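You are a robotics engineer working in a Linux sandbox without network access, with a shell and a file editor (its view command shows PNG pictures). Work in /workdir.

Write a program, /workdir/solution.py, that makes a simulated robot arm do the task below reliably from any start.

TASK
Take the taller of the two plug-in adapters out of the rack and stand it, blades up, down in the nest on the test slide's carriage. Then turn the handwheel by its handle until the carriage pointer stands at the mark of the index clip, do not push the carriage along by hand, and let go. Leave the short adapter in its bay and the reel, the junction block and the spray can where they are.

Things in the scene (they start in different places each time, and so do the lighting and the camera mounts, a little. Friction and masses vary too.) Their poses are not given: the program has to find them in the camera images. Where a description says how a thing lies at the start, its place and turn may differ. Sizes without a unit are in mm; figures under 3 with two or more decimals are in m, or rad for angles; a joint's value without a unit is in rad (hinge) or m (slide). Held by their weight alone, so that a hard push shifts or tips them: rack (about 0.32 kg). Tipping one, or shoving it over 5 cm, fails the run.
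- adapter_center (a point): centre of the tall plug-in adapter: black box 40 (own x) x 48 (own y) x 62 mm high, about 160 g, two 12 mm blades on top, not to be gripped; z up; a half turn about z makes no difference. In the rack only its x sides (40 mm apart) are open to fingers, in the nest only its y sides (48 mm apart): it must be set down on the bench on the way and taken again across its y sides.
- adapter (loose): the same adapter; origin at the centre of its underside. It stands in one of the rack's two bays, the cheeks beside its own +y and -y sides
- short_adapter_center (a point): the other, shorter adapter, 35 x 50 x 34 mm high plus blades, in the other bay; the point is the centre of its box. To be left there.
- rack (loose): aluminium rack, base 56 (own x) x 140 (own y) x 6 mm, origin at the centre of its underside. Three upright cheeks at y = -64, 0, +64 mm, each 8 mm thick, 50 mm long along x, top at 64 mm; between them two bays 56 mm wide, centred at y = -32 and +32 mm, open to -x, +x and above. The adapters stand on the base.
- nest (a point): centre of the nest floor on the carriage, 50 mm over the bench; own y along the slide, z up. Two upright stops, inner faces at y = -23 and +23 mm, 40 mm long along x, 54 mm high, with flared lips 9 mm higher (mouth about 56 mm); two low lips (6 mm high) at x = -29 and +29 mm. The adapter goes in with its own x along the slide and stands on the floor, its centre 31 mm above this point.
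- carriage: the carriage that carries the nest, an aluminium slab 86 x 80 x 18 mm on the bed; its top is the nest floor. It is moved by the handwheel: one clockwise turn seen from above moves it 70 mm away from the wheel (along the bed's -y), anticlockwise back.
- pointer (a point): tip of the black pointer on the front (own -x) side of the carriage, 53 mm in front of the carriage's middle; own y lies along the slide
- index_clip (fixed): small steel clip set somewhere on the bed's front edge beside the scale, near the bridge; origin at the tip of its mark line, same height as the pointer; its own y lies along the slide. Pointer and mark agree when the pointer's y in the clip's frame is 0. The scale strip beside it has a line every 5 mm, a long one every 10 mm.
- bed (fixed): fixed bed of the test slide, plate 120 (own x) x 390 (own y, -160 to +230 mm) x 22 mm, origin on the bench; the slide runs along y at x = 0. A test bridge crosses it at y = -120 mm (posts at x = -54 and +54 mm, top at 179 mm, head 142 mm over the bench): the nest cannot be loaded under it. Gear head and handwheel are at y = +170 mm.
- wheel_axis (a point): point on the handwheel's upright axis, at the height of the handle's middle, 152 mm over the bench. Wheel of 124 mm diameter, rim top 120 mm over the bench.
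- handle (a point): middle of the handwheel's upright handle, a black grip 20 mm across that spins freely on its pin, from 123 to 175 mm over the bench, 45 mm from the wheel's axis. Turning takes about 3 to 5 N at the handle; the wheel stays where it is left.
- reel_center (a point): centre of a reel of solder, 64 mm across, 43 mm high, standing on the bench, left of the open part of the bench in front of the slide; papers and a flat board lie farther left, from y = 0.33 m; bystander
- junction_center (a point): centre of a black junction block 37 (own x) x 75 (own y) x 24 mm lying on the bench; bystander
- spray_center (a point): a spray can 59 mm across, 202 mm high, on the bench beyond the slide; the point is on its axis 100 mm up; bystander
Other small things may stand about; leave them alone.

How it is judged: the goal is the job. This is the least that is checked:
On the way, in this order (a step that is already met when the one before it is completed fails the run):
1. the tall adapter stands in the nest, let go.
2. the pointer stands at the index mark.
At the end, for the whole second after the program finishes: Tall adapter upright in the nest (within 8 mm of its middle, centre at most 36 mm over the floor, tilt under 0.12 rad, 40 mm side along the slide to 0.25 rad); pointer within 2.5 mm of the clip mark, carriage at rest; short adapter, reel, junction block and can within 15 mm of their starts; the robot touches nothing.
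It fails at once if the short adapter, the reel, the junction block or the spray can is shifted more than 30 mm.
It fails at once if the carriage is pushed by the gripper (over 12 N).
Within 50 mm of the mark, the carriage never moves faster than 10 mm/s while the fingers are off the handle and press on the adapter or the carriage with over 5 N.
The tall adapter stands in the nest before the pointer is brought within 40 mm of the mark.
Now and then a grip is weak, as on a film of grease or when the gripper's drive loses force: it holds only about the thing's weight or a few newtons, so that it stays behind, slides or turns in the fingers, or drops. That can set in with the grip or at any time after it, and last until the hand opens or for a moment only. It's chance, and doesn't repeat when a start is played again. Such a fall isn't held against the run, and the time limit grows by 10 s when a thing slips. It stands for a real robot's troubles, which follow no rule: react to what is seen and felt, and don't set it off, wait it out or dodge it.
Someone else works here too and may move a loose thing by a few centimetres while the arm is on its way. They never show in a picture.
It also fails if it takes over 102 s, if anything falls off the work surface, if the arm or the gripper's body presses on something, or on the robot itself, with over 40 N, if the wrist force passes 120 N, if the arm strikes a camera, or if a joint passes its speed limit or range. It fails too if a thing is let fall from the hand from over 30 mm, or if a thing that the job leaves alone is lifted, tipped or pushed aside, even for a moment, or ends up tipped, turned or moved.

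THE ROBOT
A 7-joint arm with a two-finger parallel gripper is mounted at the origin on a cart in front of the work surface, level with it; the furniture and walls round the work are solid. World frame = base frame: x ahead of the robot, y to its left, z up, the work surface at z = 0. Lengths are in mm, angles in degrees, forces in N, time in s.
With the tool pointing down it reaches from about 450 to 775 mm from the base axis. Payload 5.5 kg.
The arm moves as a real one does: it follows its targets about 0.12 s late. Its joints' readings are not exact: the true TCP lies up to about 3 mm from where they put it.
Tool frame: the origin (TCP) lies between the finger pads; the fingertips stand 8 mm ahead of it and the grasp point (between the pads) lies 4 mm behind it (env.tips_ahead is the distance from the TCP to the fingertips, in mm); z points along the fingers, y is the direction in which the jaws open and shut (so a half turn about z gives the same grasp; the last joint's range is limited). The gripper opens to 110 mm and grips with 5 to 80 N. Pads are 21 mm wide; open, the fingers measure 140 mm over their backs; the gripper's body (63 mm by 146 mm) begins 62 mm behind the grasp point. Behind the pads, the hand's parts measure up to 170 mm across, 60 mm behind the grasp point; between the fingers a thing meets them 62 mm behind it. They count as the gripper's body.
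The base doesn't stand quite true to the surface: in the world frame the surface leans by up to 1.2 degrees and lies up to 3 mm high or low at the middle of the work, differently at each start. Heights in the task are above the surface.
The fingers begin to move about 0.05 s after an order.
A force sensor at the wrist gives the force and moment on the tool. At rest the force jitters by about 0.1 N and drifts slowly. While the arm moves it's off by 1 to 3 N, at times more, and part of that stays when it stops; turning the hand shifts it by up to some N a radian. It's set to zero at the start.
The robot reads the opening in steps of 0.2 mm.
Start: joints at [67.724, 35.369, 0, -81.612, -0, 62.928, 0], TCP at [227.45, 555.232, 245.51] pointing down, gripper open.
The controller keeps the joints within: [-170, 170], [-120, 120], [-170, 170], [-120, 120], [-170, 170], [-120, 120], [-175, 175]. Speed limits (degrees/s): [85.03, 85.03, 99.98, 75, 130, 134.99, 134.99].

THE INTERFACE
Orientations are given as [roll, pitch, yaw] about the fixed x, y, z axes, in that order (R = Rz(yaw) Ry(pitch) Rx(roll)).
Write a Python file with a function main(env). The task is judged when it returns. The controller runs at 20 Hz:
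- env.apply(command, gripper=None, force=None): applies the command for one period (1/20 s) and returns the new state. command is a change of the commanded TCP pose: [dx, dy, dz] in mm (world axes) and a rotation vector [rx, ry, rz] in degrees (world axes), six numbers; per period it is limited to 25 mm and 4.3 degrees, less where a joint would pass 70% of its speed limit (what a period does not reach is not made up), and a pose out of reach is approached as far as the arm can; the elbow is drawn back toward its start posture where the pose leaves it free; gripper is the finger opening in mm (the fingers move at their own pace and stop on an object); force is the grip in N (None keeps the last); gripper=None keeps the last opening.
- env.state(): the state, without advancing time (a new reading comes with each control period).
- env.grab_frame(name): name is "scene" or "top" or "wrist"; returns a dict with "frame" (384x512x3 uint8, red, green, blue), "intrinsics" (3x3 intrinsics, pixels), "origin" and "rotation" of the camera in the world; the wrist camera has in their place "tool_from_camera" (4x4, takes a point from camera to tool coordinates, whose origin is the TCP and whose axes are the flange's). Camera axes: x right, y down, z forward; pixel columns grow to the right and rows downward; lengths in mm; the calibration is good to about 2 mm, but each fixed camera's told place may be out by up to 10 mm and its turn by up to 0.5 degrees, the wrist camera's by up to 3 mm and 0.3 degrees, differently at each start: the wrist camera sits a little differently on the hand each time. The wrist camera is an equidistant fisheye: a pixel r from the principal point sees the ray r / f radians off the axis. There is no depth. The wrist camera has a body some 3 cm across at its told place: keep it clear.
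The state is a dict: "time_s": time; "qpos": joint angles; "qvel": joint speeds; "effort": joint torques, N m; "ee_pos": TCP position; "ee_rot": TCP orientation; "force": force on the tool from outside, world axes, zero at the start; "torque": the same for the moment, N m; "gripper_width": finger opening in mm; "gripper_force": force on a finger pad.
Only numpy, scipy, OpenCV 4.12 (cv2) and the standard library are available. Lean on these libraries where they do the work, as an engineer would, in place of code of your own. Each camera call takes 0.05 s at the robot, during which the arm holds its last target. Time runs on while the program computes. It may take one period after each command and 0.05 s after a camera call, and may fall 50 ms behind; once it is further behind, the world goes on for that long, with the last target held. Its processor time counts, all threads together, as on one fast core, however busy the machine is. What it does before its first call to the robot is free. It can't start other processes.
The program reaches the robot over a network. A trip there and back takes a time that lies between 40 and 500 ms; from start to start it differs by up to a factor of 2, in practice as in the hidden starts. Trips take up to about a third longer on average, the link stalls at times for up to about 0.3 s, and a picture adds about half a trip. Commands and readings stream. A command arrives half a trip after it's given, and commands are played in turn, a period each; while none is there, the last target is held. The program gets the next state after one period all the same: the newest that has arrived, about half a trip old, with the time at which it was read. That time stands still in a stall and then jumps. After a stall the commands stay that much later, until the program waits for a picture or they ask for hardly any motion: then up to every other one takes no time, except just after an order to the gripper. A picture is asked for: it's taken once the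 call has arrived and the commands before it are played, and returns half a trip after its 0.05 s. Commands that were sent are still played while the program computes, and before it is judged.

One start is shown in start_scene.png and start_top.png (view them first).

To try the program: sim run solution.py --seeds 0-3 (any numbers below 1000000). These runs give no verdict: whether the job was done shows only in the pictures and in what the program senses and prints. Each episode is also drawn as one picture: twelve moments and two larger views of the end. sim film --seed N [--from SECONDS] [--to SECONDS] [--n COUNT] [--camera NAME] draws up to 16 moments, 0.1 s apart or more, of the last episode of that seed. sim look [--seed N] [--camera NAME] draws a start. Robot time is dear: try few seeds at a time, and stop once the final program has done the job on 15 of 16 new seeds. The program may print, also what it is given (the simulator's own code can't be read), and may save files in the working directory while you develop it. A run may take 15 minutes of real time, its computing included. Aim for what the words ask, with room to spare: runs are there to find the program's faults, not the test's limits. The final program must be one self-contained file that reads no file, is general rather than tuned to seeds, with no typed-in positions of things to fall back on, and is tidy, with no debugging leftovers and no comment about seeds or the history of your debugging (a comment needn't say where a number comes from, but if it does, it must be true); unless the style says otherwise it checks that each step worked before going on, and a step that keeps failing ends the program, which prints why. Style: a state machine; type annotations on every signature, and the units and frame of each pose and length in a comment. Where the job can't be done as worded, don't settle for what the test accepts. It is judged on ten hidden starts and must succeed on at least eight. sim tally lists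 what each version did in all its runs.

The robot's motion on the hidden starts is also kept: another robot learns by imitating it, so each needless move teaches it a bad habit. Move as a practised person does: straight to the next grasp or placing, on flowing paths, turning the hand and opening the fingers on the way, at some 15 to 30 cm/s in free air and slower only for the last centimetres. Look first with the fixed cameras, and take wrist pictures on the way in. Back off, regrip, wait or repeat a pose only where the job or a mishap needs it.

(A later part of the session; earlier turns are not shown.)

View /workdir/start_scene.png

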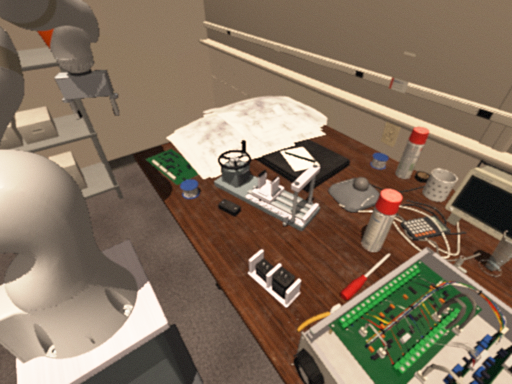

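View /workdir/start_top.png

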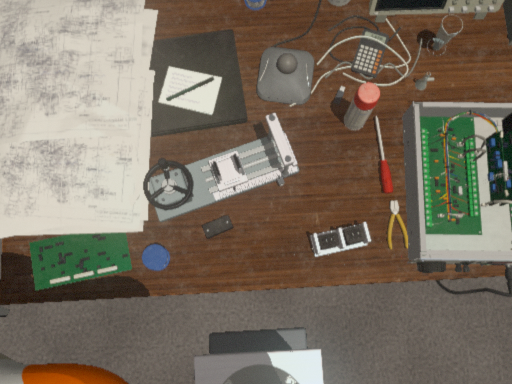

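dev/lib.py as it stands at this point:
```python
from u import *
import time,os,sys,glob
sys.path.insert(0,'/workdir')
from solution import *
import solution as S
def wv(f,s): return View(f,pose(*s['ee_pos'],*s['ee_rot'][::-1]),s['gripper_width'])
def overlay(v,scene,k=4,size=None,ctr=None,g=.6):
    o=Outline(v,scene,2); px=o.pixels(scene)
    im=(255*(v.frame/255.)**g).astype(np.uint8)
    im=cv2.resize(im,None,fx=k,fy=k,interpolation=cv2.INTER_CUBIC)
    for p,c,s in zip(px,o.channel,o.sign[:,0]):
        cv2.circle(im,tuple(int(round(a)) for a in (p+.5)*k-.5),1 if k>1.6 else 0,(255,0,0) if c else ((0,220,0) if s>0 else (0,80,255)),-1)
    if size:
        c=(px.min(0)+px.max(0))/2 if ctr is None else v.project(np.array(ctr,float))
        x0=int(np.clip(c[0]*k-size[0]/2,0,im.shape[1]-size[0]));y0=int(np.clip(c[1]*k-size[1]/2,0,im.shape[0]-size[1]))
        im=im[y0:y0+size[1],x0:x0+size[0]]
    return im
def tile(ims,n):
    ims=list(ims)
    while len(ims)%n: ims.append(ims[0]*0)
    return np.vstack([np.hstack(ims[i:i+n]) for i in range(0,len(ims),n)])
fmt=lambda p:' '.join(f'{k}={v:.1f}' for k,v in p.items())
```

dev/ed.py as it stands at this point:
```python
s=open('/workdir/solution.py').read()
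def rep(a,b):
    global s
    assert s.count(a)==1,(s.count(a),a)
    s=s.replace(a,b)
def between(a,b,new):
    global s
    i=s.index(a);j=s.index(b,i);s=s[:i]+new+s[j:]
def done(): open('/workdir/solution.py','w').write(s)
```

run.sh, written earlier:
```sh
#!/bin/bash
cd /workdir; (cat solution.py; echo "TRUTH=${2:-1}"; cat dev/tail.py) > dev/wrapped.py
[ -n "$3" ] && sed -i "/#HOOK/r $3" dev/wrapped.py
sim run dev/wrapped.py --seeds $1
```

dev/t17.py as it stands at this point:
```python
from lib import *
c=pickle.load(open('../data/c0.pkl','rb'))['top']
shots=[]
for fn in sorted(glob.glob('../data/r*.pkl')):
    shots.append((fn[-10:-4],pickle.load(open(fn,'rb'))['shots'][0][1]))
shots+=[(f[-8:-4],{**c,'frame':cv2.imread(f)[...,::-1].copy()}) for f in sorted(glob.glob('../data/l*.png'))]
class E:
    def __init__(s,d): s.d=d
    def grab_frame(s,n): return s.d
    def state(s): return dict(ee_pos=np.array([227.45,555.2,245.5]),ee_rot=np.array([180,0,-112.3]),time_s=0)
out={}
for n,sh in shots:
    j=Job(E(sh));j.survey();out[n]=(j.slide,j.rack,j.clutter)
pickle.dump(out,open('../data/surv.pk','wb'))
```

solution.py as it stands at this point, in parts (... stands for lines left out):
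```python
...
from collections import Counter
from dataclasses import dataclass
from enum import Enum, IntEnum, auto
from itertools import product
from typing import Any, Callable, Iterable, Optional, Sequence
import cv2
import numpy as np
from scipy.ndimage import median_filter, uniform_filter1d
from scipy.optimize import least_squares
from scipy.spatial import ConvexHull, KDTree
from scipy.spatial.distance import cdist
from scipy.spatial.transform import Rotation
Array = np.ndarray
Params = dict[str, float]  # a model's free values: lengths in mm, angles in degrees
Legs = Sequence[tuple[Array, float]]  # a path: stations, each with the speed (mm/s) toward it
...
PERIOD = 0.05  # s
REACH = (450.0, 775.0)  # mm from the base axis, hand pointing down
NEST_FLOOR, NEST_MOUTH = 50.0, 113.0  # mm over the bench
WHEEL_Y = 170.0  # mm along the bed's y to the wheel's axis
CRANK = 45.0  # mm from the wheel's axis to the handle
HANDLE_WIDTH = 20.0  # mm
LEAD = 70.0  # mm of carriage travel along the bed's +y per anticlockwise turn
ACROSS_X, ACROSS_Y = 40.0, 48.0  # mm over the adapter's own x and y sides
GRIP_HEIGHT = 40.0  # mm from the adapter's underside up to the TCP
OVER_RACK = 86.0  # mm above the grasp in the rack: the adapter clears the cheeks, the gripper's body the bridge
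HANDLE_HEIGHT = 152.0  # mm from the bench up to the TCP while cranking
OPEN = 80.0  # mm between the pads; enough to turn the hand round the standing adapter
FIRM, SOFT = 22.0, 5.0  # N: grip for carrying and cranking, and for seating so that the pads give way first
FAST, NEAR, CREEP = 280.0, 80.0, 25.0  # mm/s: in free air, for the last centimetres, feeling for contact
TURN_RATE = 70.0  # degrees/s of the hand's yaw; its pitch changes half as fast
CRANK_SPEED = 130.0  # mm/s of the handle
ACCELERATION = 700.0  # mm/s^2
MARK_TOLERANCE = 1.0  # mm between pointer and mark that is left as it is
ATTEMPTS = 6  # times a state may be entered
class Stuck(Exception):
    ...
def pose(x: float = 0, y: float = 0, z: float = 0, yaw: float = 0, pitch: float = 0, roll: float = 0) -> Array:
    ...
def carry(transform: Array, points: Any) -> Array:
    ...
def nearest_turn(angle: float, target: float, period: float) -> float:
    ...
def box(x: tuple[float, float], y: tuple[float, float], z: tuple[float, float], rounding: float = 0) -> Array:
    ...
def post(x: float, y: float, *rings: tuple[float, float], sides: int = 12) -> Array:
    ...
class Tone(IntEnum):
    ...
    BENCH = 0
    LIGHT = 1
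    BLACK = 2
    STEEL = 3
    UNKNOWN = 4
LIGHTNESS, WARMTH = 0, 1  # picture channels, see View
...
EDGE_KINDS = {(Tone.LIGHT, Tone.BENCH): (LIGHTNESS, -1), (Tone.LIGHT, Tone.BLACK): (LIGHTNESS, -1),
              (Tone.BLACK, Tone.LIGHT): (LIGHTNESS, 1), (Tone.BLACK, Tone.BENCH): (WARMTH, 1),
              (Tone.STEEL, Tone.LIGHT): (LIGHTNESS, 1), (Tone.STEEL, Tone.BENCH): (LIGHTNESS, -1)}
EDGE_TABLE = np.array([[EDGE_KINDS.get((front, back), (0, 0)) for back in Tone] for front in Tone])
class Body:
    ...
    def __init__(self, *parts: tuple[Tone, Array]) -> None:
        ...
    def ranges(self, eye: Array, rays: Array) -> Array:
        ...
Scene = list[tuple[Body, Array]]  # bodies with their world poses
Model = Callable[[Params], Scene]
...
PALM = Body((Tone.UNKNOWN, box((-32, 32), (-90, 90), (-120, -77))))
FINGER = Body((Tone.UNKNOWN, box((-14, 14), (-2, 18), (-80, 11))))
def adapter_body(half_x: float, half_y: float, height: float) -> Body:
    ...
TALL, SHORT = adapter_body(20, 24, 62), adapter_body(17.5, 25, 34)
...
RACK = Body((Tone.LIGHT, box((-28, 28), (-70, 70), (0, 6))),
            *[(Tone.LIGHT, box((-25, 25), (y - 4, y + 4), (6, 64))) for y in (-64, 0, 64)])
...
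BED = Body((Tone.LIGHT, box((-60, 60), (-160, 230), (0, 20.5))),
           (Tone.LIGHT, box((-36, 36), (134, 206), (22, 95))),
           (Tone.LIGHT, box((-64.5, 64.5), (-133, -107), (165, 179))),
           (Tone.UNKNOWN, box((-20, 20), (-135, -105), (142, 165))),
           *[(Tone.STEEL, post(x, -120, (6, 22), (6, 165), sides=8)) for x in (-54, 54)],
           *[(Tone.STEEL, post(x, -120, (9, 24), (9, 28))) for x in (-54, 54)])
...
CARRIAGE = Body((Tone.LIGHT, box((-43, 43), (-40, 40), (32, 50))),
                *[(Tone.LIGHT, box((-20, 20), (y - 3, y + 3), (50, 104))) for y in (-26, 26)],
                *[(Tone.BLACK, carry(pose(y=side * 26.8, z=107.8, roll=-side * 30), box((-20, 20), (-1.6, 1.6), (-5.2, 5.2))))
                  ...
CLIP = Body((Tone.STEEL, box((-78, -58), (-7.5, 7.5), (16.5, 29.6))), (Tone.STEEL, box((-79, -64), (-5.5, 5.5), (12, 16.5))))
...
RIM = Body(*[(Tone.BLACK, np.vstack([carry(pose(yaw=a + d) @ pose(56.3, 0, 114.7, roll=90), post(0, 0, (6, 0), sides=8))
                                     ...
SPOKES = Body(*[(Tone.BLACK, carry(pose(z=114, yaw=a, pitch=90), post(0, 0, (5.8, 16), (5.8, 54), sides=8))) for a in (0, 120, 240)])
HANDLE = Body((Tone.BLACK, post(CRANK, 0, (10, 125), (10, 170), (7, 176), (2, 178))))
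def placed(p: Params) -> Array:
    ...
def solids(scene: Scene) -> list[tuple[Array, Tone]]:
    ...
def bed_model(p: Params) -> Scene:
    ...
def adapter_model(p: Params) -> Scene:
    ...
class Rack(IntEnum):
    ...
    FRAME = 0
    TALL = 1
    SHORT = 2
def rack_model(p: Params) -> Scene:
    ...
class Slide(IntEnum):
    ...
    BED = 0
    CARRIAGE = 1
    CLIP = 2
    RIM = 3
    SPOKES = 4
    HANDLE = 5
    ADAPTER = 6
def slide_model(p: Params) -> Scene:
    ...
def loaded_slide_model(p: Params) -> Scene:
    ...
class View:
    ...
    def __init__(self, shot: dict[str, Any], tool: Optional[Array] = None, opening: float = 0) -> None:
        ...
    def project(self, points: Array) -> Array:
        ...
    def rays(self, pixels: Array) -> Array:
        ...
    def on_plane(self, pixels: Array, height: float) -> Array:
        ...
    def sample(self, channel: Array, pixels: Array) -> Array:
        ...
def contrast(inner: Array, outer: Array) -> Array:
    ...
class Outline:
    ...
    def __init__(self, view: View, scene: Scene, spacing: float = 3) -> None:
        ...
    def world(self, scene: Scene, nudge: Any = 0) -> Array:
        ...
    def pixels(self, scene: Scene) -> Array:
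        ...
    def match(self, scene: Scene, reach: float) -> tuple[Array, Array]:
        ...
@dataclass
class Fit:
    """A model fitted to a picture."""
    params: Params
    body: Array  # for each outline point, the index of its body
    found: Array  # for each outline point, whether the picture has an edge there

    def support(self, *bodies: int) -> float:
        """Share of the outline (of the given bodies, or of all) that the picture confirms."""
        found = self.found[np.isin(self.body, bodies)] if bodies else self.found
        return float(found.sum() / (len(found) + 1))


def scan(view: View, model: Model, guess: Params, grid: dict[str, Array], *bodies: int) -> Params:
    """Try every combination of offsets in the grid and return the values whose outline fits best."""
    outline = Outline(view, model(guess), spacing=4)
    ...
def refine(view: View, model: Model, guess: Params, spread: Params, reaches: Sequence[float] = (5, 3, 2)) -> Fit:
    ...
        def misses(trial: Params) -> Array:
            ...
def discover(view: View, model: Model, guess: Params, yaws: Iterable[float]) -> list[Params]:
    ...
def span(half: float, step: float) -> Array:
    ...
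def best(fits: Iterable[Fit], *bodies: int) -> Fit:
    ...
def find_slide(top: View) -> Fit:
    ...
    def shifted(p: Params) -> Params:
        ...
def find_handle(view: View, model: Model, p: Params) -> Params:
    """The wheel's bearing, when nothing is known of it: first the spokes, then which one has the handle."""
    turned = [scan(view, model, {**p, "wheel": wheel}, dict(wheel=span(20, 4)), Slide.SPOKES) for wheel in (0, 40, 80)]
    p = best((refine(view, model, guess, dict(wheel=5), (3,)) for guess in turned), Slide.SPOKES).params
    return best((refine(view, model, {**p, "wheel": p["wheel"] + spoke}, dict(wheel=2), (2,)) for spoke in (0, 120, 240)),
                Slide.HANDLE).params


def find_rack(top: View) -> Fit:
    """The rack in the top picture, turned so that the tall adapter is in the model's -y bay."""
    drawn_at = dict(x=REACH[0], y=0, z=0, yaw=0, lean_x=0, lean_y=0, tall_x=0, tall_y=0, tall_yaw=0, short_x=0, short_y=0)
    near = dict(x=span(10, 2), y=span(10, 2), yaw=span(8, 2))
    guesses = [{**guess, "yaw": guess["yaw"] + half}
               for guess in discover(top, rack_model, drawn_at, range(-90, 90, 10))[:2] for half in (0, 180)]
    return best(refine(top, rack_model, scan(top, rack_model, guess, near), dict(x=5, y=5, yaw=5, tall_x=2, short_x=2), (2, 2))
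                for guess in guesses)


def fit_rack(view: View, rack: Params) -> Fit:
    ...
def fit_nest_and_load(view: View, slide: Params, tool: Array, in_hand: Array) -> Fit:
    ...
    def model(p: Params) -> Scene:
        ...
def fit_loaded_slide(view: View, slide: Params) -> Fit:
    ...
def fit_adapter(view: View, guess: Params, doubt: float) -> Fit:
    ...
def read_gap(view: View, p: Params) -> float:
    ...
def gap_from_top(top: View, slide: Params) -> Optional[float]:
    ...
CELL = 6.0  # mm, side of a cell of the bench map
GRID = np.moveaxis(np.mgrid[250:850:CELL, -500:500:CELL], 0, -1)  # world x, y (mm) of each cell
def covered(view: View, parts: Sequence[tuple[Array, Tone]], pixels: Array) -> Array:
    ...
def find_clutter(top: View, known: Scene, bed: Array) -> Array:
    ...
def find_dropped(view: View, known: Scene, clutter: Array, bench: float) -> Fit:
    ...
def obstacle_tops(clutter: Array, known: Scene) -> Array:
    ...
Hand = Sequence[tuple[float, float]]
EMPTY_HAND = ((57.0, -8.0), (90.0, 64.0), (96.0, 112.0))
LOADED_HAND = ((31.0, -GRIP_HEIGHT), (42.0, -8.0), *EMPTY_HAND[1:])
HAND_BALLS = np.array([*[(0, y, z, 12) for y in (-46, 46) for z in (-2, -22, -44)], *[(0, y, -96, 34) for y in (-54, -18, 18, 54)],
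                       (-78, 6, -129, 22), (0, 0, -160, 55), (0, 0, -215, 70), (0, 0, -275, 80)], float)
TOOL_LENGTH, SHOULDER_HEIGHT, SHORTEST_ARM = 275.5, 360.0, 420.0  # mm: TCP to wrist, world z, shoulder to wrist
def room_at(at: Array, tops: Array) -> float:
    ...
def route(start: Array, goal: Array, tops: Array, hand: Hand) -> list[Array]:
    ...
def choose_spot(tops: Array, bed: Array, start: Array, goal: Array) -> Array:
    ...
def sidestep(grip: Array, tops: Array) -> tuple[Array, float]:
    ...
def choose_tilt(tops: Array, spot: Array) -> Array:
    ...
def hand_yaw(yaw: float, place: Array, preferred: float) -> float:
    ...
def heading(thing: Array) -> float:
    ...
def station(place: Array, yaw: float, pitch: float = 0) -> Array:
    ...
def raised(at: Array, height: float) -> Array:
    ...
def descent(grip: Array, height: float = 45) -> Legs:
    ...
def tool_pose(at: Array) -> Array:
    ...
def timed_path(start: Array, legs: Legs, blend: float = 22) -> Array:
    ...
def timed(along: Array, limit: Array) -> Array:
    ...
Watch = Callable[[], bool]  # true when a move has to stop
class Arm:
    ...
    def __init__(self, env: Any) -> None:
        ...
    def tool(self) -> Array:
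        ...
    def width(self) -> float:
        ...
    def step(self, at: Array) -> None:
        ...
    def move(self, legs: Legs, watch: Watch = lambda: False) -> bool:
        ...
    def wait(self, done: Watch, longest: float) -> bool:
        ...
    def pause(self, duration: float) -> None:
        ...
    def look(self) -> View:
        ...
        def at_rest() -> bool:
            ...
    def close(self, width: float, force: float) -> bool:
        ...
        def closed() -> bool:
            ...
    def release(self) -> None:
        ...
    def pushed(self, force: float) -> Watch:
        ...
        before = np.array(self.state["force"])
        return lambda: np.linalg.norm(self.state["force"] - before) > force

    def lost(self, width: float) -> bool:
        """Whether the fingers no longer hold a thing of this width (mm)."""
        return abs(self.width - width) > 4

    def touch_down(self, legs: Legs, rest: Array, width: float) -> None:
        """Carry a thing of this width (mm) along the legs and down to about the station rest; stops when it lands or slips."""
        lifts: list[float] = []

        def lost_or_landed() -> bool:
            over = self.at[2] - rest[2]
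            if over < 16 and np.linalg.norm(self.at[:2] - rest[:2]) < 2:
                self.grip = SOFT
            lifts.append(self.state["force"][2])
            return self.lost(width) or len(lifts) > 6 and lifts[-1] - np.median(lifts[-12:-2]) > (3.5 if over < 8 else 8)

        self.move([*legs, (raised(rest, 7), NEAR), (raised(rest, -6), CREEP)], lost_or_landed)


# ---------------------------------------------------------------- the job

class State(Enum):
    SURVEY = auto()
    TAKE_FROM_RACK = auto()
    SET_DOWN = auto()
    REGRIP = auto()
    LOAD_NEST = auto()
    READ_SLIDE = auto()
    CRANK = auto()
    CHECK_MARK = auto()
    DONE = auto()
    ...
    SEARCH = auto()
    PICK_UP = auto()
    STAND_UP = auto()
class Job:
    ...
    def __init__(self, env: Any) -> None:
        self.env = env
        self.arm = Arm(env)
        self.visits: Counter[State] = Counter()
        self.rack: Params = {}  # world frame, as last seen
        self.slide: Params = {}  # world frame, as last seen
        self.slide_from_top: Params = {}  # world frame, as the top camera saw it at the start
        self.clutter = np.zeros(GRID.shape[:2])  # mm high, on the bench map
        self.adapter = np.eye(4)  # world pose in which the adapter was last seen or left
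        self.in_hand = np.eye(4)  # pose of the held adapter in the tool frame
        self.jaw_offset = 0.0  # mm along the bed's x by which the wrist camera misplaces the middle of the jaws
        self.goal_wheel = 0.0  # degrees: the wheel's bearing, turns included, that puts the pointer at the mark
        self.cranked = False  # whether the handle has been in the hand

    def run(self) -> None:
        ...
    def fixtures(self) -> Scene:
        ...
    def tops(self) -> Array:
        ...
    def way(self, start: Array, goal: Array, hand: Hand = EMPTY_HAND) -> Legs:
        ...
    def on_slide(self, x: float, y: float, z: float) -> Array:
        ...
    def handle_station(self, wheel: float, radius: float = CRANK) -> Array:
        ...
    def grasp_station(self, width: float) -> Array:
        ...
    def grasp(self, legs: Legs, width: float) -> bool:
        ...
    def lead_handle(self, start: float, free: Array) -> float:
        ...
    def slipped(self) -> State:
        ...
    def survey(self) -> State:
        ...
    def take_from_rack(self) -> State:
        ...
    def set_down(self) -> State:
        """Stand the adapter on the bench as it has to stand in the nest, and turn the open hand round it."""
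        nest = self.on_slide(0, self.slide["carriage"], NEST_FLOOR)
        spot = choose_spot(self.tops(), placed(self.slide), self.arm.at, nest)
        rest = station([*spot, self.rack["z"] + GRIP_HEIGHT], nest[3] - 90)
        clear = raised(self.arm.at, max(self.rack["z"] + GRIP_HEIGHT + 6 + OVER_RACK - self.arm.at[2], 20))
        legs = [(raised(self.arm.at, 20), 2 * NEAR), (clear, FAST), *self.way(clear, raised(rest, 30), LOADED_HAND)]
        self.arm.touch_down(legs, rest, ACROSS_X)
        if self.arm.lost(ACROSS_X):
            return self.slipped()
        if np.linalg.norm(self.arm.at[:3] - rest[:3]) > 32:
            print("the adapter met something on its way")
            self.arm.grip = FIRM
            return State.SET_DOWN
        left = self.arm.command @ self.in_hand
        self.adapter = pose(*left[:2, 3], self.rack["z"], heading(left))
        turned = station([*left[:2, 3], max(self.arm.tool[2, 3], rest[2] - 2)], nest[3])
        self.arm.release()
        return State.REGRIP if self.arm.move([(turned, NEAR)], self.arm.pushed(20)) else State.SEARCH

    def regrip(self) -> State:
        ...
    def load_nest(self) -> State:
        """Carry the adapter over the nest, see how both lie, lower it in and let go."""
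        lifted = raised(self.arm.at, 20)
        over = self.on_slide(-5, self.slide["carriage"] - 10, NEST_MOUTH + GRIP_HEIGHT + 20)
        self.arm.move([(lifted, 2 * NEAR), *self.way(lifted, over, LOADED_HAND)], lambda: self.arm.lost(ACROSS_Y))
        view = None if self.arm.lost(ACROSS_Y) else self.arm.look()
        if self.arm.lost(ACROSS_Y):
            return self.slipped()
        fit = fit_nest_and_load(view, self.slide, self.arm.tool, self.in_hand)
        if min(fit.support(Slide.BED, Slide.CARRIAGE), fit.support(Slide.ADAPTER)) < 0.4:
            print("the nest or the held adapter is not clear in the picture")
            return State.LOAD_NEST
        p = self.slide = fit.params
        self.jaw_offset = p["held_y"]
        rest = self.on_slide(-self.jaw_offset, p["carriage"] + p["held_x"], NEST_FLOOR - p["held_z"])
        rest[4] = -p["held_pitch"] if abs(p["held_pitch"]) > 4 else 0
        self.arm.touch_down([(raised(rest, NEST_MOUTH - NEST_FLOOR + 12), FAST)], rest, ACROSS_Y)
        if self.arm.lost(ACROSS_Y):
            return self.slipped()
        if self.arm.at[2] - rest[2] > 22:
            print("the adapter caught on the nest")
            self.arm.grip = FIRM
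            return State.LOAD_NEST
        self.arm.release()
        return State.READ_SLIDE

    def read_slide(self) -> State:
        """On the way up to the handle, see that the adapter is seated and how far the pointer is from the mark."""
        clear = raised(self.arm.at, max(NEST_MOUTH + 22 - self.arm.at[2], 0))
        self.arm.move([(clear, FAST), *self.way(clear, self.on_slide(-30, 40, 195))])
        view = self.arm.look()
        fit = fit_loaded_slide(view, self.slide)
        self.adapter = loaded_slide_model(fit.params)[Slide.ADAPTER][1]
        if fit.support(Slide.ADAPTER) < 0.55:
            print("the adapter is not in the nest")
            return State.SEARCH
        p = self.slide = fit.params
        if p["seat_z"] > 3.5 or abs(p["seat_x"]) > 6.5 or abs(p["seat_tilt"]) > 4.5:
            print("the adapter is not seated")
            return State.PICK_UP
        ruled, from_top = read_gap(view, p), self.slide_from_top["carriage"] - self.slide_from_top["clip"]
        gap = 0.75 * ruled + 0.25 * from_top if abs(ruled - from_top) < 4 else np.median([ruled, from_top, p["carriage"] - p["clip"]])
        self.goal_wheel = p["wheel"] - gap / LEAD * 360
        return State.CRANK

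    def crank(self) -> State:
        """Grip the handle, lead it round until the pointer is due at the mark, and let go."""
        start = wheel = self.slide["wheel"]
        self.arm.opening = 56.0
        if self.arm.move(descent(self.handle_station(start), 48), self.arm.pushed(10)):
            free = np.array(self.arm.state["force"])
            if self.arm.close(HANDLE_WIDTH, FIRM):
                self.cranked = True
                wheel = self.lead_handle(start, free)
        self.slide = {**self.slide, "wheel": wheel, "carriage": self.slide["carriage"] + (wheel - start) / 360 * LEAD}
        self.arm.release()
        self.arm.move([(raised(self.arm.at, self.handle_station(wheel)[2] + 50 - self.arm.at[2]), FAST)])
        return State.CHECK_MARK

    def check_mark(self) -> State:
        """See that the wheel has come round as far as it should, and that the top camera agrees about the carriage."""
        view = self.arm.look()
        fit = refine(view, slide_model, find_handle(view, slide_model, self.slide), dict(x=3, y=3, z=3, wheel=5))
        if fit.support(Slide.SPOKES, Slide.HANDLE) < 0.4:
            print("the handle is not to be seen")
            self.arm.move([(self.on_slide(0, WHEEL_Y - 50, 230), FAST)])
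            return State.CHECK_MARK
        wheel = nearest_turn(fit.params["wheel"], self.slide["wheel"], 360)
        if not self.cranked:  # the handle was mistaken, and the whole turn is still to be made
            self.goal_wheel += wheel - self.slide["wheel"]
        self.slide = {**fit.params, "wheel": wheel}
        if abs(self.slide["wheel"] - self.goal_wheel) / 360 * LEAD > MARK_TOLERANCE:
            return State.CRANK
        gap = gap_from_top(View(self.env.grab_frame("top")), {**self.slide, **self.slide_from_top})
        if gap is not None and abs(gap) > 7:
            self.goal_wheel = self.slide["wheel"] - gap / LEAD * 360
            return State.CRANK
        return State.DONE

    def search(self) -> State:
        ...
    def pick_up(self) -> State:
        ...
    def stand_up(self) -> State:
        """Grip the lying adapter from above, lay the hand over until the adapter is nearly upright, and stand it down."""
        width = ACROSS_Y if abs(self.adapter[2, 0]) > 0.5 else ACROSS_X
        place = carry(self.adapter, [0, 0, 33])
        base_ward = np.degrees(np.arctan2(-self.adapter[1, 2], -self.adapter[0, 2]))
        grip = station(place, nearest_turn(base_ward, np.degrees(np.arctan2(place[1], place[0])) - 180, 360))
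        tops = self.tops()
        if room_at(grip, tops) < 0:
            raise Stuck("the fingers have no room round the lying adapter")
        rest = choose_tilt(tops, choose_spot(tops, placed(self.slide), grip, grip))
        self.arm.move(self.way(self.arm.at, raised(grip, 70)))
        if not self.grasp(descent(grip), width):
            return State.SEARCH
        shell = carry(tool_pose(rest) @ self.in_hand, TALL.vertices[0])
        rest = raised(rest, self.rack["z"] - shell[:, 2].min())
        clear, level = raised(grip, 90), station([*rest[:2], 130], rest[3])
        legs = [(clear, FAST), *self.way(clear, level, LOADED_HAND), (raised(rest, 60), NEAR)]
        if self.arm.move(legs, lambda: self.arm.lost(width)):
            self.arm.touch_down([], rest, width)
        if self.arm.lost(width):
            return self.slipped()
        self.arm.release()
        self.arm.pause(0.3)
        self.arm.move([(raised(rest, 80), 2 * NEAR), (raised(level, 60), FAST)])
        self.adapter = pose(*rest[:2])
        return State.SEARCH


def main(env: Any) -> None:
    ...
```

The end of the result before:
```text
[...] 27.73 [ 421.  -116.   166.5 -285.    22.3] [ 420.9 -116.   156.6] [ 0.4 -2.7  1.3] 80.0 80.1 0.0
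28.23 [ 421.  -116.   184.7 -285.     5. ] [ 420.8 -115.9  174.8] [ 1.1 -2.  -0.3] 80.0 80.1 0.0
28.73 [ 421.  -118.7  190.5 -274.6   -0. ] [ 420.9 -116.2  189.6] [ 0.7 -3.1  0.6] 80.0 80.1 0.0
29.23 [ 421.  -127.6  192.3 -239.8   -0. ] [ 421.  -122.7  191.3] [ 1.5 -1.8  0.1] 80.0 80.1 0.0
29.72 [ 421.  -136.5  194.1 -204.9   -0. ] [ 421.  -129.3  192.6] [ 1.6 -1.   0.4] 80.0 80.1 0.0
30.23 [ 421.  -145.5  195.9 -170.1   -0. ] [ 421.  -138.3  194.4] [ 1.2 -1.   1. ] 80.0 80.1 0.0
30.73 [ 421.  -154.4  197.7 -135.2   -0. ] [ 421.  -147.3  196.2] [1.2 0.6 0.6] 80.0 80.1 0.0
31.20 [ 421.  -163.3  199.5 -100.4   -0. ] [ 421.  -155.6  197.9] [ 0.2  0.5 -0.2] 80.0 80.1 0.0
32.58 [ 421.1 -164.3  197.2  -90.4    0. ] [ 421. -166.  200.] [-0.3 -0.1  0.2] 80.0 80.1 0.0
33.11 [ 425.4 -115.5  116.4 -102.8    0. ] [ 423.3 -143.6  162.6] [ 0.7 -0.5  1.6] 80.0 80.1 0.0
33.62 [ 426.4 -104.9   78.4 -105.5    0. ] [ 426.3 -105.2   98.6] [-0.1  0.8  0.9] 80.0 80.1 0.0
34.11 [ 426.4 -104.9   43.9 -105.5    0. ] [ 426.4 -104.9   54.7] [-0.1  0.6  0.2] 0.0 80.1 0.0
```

```bash
cd /workdir/dev && cat > t19.py <<'E'
from lib import *
ims=[]
for fn in sorted(glob.glob('../data/r*.pkl')):
    L=pickle.load(open(fn,'rb'));S_=L['shots']
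    ks=[k for k,(n,f,s) in enumerate(S_) if n=='wrist' and k>4 and 190<s['ee_pos'][2]<225 and any(x[0]==k and 'wheel' in x[1] for x in L['fits'])]
    for k in ks:
        F=[x for x in L['fits'] if x[0]==k and 'wheel' in x[1]];p=F[-1][1];v=wv(*S_[k][1:])
        if len(F)<5: continue
        r=[refine(v,slide_model,{**p,'wheel':p['wheel']+d},dict(wheel=2),(2,)) for d in (0,120,240)]
        def dark(p):
            W=slide_model(p)[Slide.HANDLE][1]
            pts=carry(W,[[CRANK+x,y,z] for x in (-4,0,4) for y in (-4,0,4) for z in range(135,176,5)])
            return np.percentile(v.sample(np.ones(1,int),v.project(pts)[None]),75)
        print(fn[-10:-4],k,'w %.0f'%(p['wheel']%360),['%.2f/%d d%.0f'%(f.support(Slide.HANDLE),(f.body==5).sum(),dark(f.params)) for f in r])
        if fn[-10:-4]=='271284': ims.append(overlay(v,slide_model(p),2))
save('../a.png',tile(ims,2))
E
python3 t19.py
```

View /workdir/a.png

```text
231219 6 w 90 ['0.91/67 d17', '0.14/28 d95', '0.04/26 d200']
242898 5 w 62 ['0.85/51 d20', '0.00/0 d101', '0.11/18 d221']
245390 5 w 78 ['0.88/68 d34', '0.00/14 d164', '0.10/19 d151']
247003 5 w 143 ['0.86/41 d35', '0.09/21 d152', '0.10/20 d122']
253228 5 w 120 ['0.87/53 d24', '0.06/17 d110', '0.00/2 d75']
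257948 5 w 358 ['0.86/43 d38', '0.24/32 d120', '0.00/0 d110']
259596 5 w 48 ['0.61/43 d25', '0.00/0 d118', '0.04/22 d201']
259787 5 w 33 ['0.77/30 d49', '0.09/33 d154', '0.04/26 d260']
267684 5 w 137 ['0.86/43 d14', '0.23/21 d186', '0.21/13 d102']
267693 5 w 188 ['0.80/24 d26', '0.11/17 d235', '0.12/48 d149']
267693 6 w 60 ['0.82/50 d21', '0.00/0 d148', '0.10/19 d275']
271284 8 w 186 ['0.67/2 d103', '0.10/20 d209', '0.84/54 d19']
271284 9 w 66 ['0.79/38 d42', '0.09/43 d114', '0.00/0 d124']
278275 5 w 61 ['0.72/49 d45', '0.00/0 d104', '0.11/18 d221']
285383 5 w 97 ['0.88/67 d24', '0.04/23 d222', '0.16/30 d205']
291358 5 w 126 ['0.86/50 d20', '0.05/19 d156', '0.00/1 d129']
291469 5 w 100 ['0.90/67 d46', '0.05/21 d226', '0.03/32 d249']
294199 5 w 90 ['0.90/67 d20', '0.08/25 d211', '0.15/26 d172']
299065 5 w 148 ['0.82/37 d25', '0.04/25 d215', '0.10/29 d148']
300035 5 w 109 ['0.84/68 d20', '0.06/17 d167', '0.05/18 d158']
```

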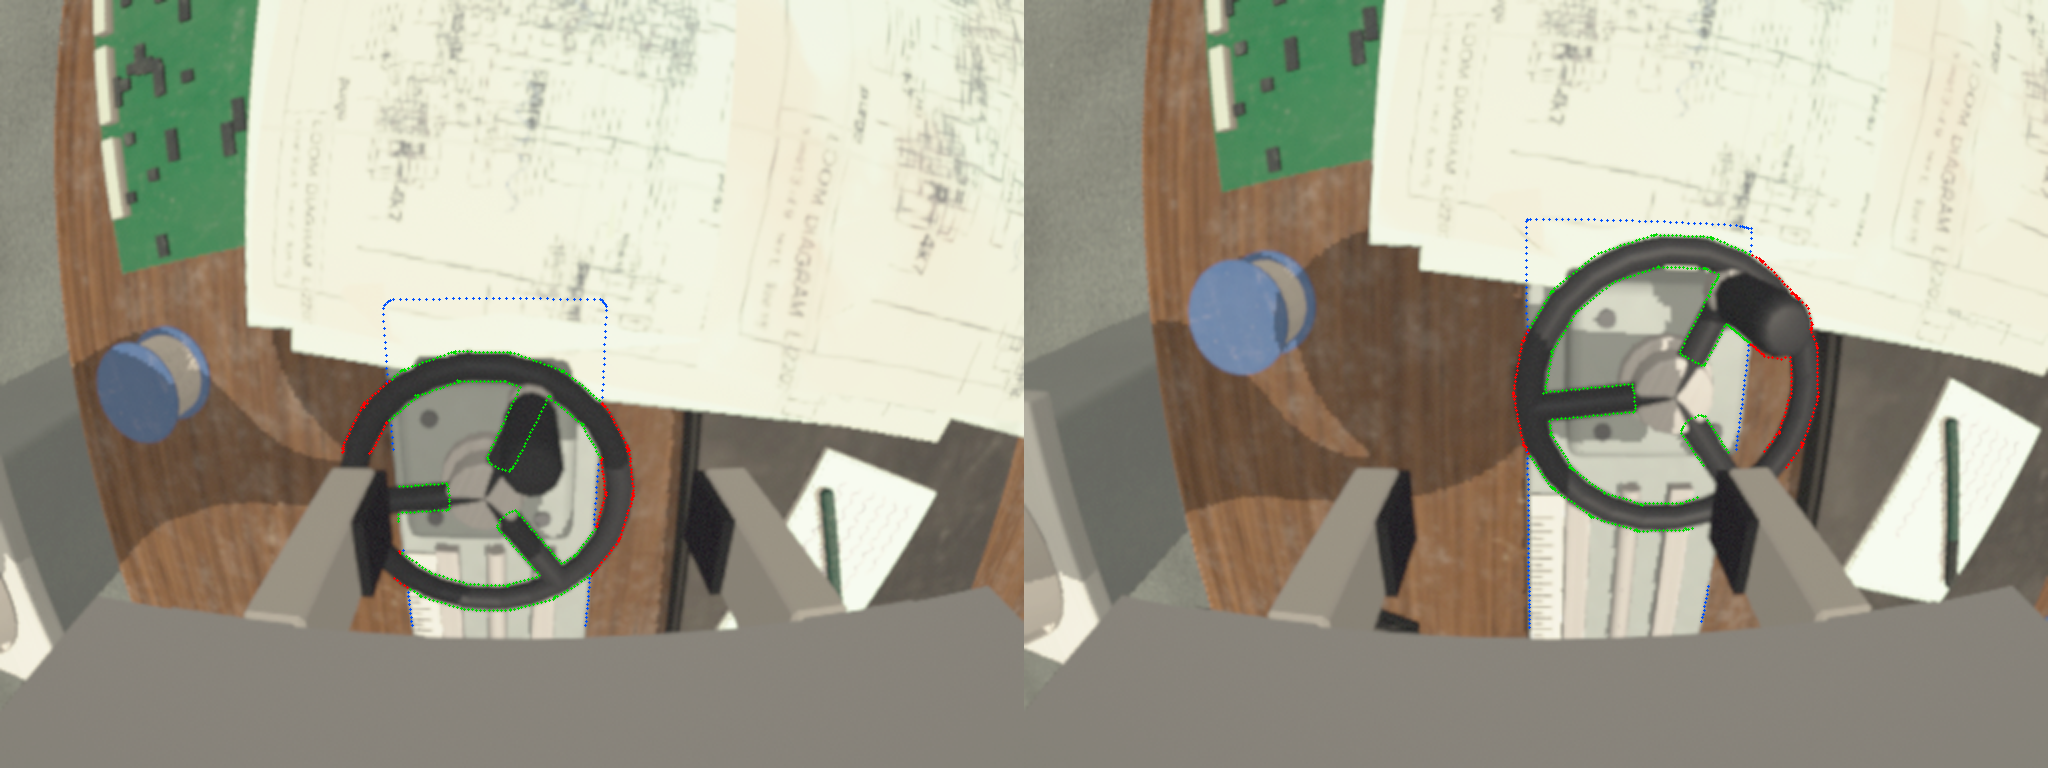

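```bash
cd /workdir/dev && python3 - <<'E'
from ed import *
rep('''    return best((refine(view, model, {**p, "wheel": p["wheel"] + spoke}, dict(wheel=2), (2,)) for spoke in (0, 120, 240)),
                Slide.HANDLE).params
''','''    fits = [refine(view, model, {**p, "wheel": p["wheel"] + spoke}, dict(wheel=2), (2,)) for spoke in (0, 120, 240)]
    return max(fits, key=lambda fit: fit.support(Slide.HANDLE, doubt=10)).params
''')
rep('''    def support(self, *bodies: int) -> float:
        """Share of the outline (of the given bodies, or of all) that the picture confirms."""
        found = self.found[np.isin(self.body, bodies)] if bodies else self.found
        return float(found.sum() / (len(found) + 1))''','''    def support(self, *bodies: int, doubt: int = 1) -> float:
        """Share of the outline (of the given bodies, or of all) that the picture confirms, with doubt more points unconfirmed."""
        found = self.found[np.isin(self.body, bodies)] if bodies else self.found
        return float(found.sum() / (len(found) + doubt))''')
between('    def touch_down(','# ---------------------------------------------------------------- the job','''    def touch_down(self, legs: Legs, rest: Array, width: float) -> bool:
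        """Carry a thing of this width (mm) along the legs and down until it lands, about at the station rest; false if it slips."""
        lifts: list[float] = []
        lost = False

        def lost_or_landed() -> bool:
            nonlocal lost
            over = self.at[2] - rest[2]
            if over < 16 and np.linalg.norm(self.at[:2] - rest[:2]) < 2:
                self.grip = SOFT
            lifts.append(self.state["force"][2])
            lost = self.lost(width)
            return lost or len(lifts) > 6 and lifts[-1] - np.median(lifts[-12:-2]) > (3.5 if over < 8 else 8)

        self.move([*legs, (raised(rest, 7), NEAR), (raised(rest, -6), CREEP)], lost_or_landed)
        return not (lost or self.lost(width))


''')
rep('''        self.arm.touch_down(legs, rest, ACROSS_X)
        if self.arm.lost(ACROSS_X):
''','''        if not self.arm.touch_down(legs, rest, ACROSS_X):
''')
rep('''        self.arm.touch_down([(raised(rest, NEST_MOUTH - NEST_FLOOR + 12), FAST)], rest, ACROSS_Y)
        if self.arm.lost(ACROSS_Y):
''','''        if not self.arm.touch_down([(raised(rest, NEST_MOUTH - NEST_FLOOR + 12), FAST)], rest, ACROSS_Y):
''')
rep('''        self.arm.move([(lifted, 2 * NEAR), *self.way(lifted, over, LOADED_HAND)], lambda: self.arm.lost(ACROSS_Y))
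        view = None if self.arm.lost(ACROSS_Y) else self.arm.look()
        if self.arm.lost(ACROSS_Y):
''','''        if not self.arm.move([(lifted, 2 * NEAR), *self.way(lifted, over, LOADED_HAND)], lambda: self.arm.lost(ACROSS_Y)):
            return self.slipped()
        view = self.arm.look()
        if self.arm.lost(ACROSS_Y):
''')
rep('''        legs = [(clear, FAST), *self.way(clear, level, LOADED_HAND), (raised(rest, 60), NEAR)]
        if self.arm.move(legs, lambda: self.arm.lost(width)):
            self.arm.touch_down([], rest, width)
        if self.arm.lost(width):
''','''        legs = [(clear, FAST), *self.way(clear, level, LOADED_HAND), (raised(rest, 60), NEAR)]
        if not (self.arm.move(legs, lambda: self.arm.lost(width)) and self.arm.touch_down([], rest, width)):
''')
done()
E
cp ../data/surv.pk ../data/surv0.pk; python3 t17.py; python3 - <<'E'
from lib import *
a=pickle.load(open('../data/surv0.pk','rb'));b=pickle.load(open('../data/surv.pk','rb'))
for n in b:
    s=b[n][0];e=(s['wheel']-260.3-5.143*s['carriage']+180)%360-180
    if abs(e)>25 or n in a and abs(a[n][0]['wheel']-s['wheel'])>1: print(n,fmt(s),e)
for fn in sorted(glob.glob('../data/r*.pkl'),key=os.path.getmtime)[-16:]:
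    L=pickle.load(open(fn,'rb'));S_=L['shots']
    if 'end' not in L: continue
    F=[x for x in L['fits'] if 'seat_x' in x[1] and S_[x[0]][0]=='wrist']
    p=F[0][1];k=F[0][0];v=wv(*S_[k][1:]);top=b[fn[-10:-4]][0]
    gap=.75*read_gap(v,p)+.25*(top['carriage']-top['clip']);goal=p['wheel']-gap/70*360
    q=[x for x in L['fits'] if x[0]==k+1][-1][1]
    print(fn,'%.1f'%((q['wheel']-goal+60)%120-60))
E
```

```text
l121 x=682.5 y=-32.2 z=0.0 yaw=14.1 lean_x=0.0 lean_y=0.0 carriage=12.4 clip=-95.7 wheel=203.4 across=0.0 along=0.0 -120.9313149820503
l128 x=605.3 y=44.3 z=0.0 yaw=4.4 lean_x=0.0 lean_y=0.0 carriage=0.3 clip=-112.3 wheel=139.6 across=0.0 along=0.0 -122.20266785188886
l136 x=675.9 y=-83.0 z=0.0 yaw=-0.6 lean_x=0.0 lean_y=0.0 carriage=14.7 clip=-102.9 wheel=209.0 across=0.0 along=0.0 -126.89722307902778
l177 x=675.4 y=58.1 z=0.0 yaw=4.8 lean_x=0.0 lean_y=0.0 carriage=15.0 clip=-114.7 wheel=216.0 across=0.0 along=0.0 -121.6163348966707
../data/r267693.pkl 5.8
../data/r291358.pkl -4.3
../data/r278275.pkl -5.0
../data/r242898.pkl -5.5
../data/r245390.pkl -5.4
../data/r299065.pkl 0.3
../data/r247003.pkl -2.5
../data/r257948.pkl -4.9
../data/r259787.pkl -0.4
../data/r294199.pkl 0.7
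../data/r231219.pkl 51.6
../data/r300035.pkl 1.9
../data/r253228.pkl 1.1
../data/r291469.pkl 1.3
Traceback (most recent call last):
  File "<stdin>", line 13, in <module>
KeyError: 'wheel'
```

```bash
cd /workdir/dev && python3 - <<'E'
from ed import *
between('    p = best((refine(view, model, guess, dict(wheel=5), (3,))','def find_rack','''    return choose_spoke(view, model, best((refine(view, model, guess, dict(wheel=5), (3,)) for guess in turned), Slide.SPOKES).params)


def choose_spoke(view: View, model: Model, p: Params) -> Params:
    """The wheel's bearing, when it is known up to a third of a turn."""
    fits = [refine(view, model, {**p, "wheel": p["wheel"] + spoke}, dict(wheel=2), (2,)) for spoke in (0, 120, 240)]
    return max(fits, key=lambda fit: fit.support(Slide.HANDLE, doubt=10)).params


''')
done()
E
python3 - <<'E'
from lib import *
for fn in sorted(glob.glob('../data/r*.pkl'),key=os.path.getmtime):
    L=pickle.load(open(fn,'rb'));S_=L['shots']
    F=[x for x in L['fits'] if 'seat_x' in x[1] and S_[x[0]][0]=='wrist' and 185<S_[x[0]][2]['ee_pos'][2]<205]
    if not F: continue
    p={'seat_z':0,'seat_tilt':0,**F[0][1]};k=F[0][0];v=wv(*S_[k][1:])
    o=[]
    for d in (0,120,240):
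        f=fit_loaded_slide(v,{**p,'wheel':p['wheel']+d+3});t=time.time();q=choose_spoke(v,loaded_slide_model,f.params);t=time.time()-t;o.append('%.1f'%((q['wheel']-p['wheel']+180)%360-180))
    r=[refine(v,slide_model,{**p,'wheel':p['wheel']+d},dict(wheel=2),(2,)) for d in (0,120,240)]
    print(fn[-10:-4],'w %.0f'%(p['wheel']%360),['%.2f/%d'%(f.support(Slide.HANDLE,doubt=10),(f.body==5).sum()) for f in r],o,'%.3f'%t)
E
```

```text
286039 w 267 ['0.42/14', '0.00/3', '0.00/0'] ['-0.1', '-0.1', '-0.1'] 0.091
256860 w 233 ['0.79/38', '0.05/48', '0.00/0'] ['0.4', '0.3', '0.3'] 0.038
303453 w 202 ['0.44/15', '0.05/51', '0.00/0'] ['0.2', '0.2', '0.2'] 0.033
299705 w 210 ['0.62/16', '0.09/48', '0.00/0'] ['0.2', '0.2', '0.3'] 0.036
265152 w 313 ['0.60/48', '0.00/0', '0.11/28'] ['-0.1', '-0.0', '-0.1'] 0.035
267684 w 223 ['0.79/38', '0.10/48', '0.00/0'] ['0.3', '-0.0', '-0.0'] 0.037
285383 w 243 ['0.80/40', '0.04/35', '0.00/0'] ['0.1', '-0.0', '0.0'] 0.044
259596 w 352 ['0.54/49', '0.00/0', '0.03/26'] ['-0.0', '0.0', '0.0'] 0.037
267693 w 342 ['0.57/46', '0.00/0', '0.29/38'] ['-0.0', '-0.0', '0.0'] 0.043
291358 w 335 ['0.58/47', '0.00/0', '0.16/35'] ['0.0', '0.0', '0.0'] 0.064
278275 w 347 ['0.66/49', '0.00/0', '0.00/39'] ['-0.0', '0.0', '0.0'] 0.042
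242898 w 226 ['0.79/37', '0.05/48', '0.00/0'] ['0.0', '-0.0', '-0.0'] 0.035
245390 w 280 ['0.54/25', '0.07/4', '0.14/4'] ['0.0', '-0.0', '0.0'] 0.036
299065 w 204 ['0.50/16', '0.11/51', '0.00/0'] ['-0.0', '0.0', '0.0'] 0.037
247003 w 197 ['0.46/18', '0.05/50', '0.00/0'] ['0.0', '-0.0', '-0.0'] 0.036
257948 w 353 ['0.53/47', '0.00/0', '0.02/35'] ['-0.0', '0.0', '0.0'] 0.072
259787 w 224 ['0.78/39', '0.09/47', '0.00/0'] ['-0.0', '-0.0', '-0.0'] 0.036
294199 w 275 ['0.44/17', '0.14/4', '0.07/4'] ['-0.0', '0.0', '0.0'] 0.107
231219 w 279 ['0.00/0', '0.00/0', '0.00/0'] ['3.0', '123.0', '-117.0'] 0.026
300035 w 302 ['0.74/43', '0.00/0', '0.03/24'] ['-0.0', '0.0', '0.0'] 0.066
253228 w 320 ['0.56/51', '0.00/0', '0.04/16'] ['-0.0', '-0.1', '-0.1'] 0.035
291469 w 283 ['0.65/33', '0.00/0', '0.18/7'] ['-0.0', '-0.1', '-0.1'] 0.037
271284 w 233 ['0.00/0', '0.00/0', '0.00/0'] ['3.0', '123.0', '-117.0'] 0.027
```

```bash
cd /workdir/dev && python3 - <<'E'
from ed import *
rep('''                self.cranked = True
''','')
rep('''        wheel = nearest_turn(fit.params["wheel"], self.slide["wheel"], 360)
        if not self.cranked:  # the handle was mistaken, and the whole turn is still to be made
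            self.goal_wheel += wheel - self.slide["wheel"]
        self.slide = {**fit.params, "wheel": wheel}
''','''        self.slide = {**fit.params, "wheel": nearest_turn(fit.params["wheel"], self.slide["wheel"], 360)}
''')
rep('''        self.cranked = False  # whether the handle has been in the hand
''','')
rep('''        p = self.slide = fit.params
        if p["seat_z"]''','''        p = self.slide = choose_spoke(view, loaded_slide_model, fit.params)
        if p["seat_z"]''')
done()
E
(echo "    WHEN = [lambda j,a: j.visits[State.LOAD_NEST]==1 and np.linalg.norm(a.at-j.on_slide(-5, j.slide['carriage']-10,173))<0.5, lambda j,a: j.visits[State.CRANK]==1 and a.width<22 and np.linalg.norm(a.at[:2]-j.handle_station(0)[:2])<12]"; cat hookA.txt) > hook.txt; ./run.sh 20 0 dev/hook.txt
(echo "    WHEN = [lambda j,a: j.visits[State.LOAD_NEST]==1 and a.at[2]>105]"; cat hookA.txt; cat <<'E'
    _sv = job.survey
    def sv():
        s = _sv(); job.rack = {**job.rack, 'x': job.rack['x'] - 20, 'y': job.rack['y'] - 32, 'yaw': job.rack['yaw'] + 8}; return s
    job.survey = sv
E
) > hook.txt; ./run.sh 21 0 dev/hook.txt
```

```text
seed 20: ran (21.24 s, 3.73 s of it while the program computed)
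  peaks (forces smoothed over 0.04 s; joint_speed as a share of its limit): {'wrist_N': 9.4, 'joint_speed': 0.64}
  printed:
      0.0 s  SURVEY
    data/r272344.pkl
      0.0 s  TAKE_FROM_RACK
      6.2 s  SET_DOWN
     10.4 s  REGRIP
     11.5 s  LOAD_NEST
    INJECT [595. -79. 173. -83.   0.]
    the adapter slipped
     13.7 s  SEARCH
    the adapter is not to be seen
     14.9 s  SEARCH
    the adapter is not to be seen
     16.5 s  SEARCH
     18.9 s  STAND_UP
    stopped the fingers have no room round the lying adapter
seed 20 drawn, picture: /workdir/pics/film_43_20.png
1 run
seed 21: ran (29.71 s, 1.18 s of it while the program computed)
  peaks (forces smoothed over 0.04 s; joint_speed as a share of its limit): {'wrist_N': 13.26, 'joint_speed': 0.5}
  printed:
      0.0 s  SURVEY
    data/r307063.pkl
      0.0 s  TAKE_FROM_RACK
      6.4 s  SET_DOWN
     10.7 s  REGRIP
     11.8 s  LOAD_NEST
    INJECT [ 480. -221.  114.  -94.    0.]
    the adapter slipped
     13.1 s  SEARCH
     14.3 s  PICK_UP
     16.8 s  LOAD_NEST
     20.9 s  READ_SLIDE
    gaps 78.52427584432651 80.43352398727467 seat [0.9, -0.9, 0.7, 0.4]
     22.2 s  CRANK
     27.5 s  CHECK_MARK
    top gap None
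    done 27.9833
seed 21 drawn, picture: /workdir/pics/film_44_21.png
1 run
```

View /workdir/pics/film_43_20.png

View /workdir/pics/film_44_21.png

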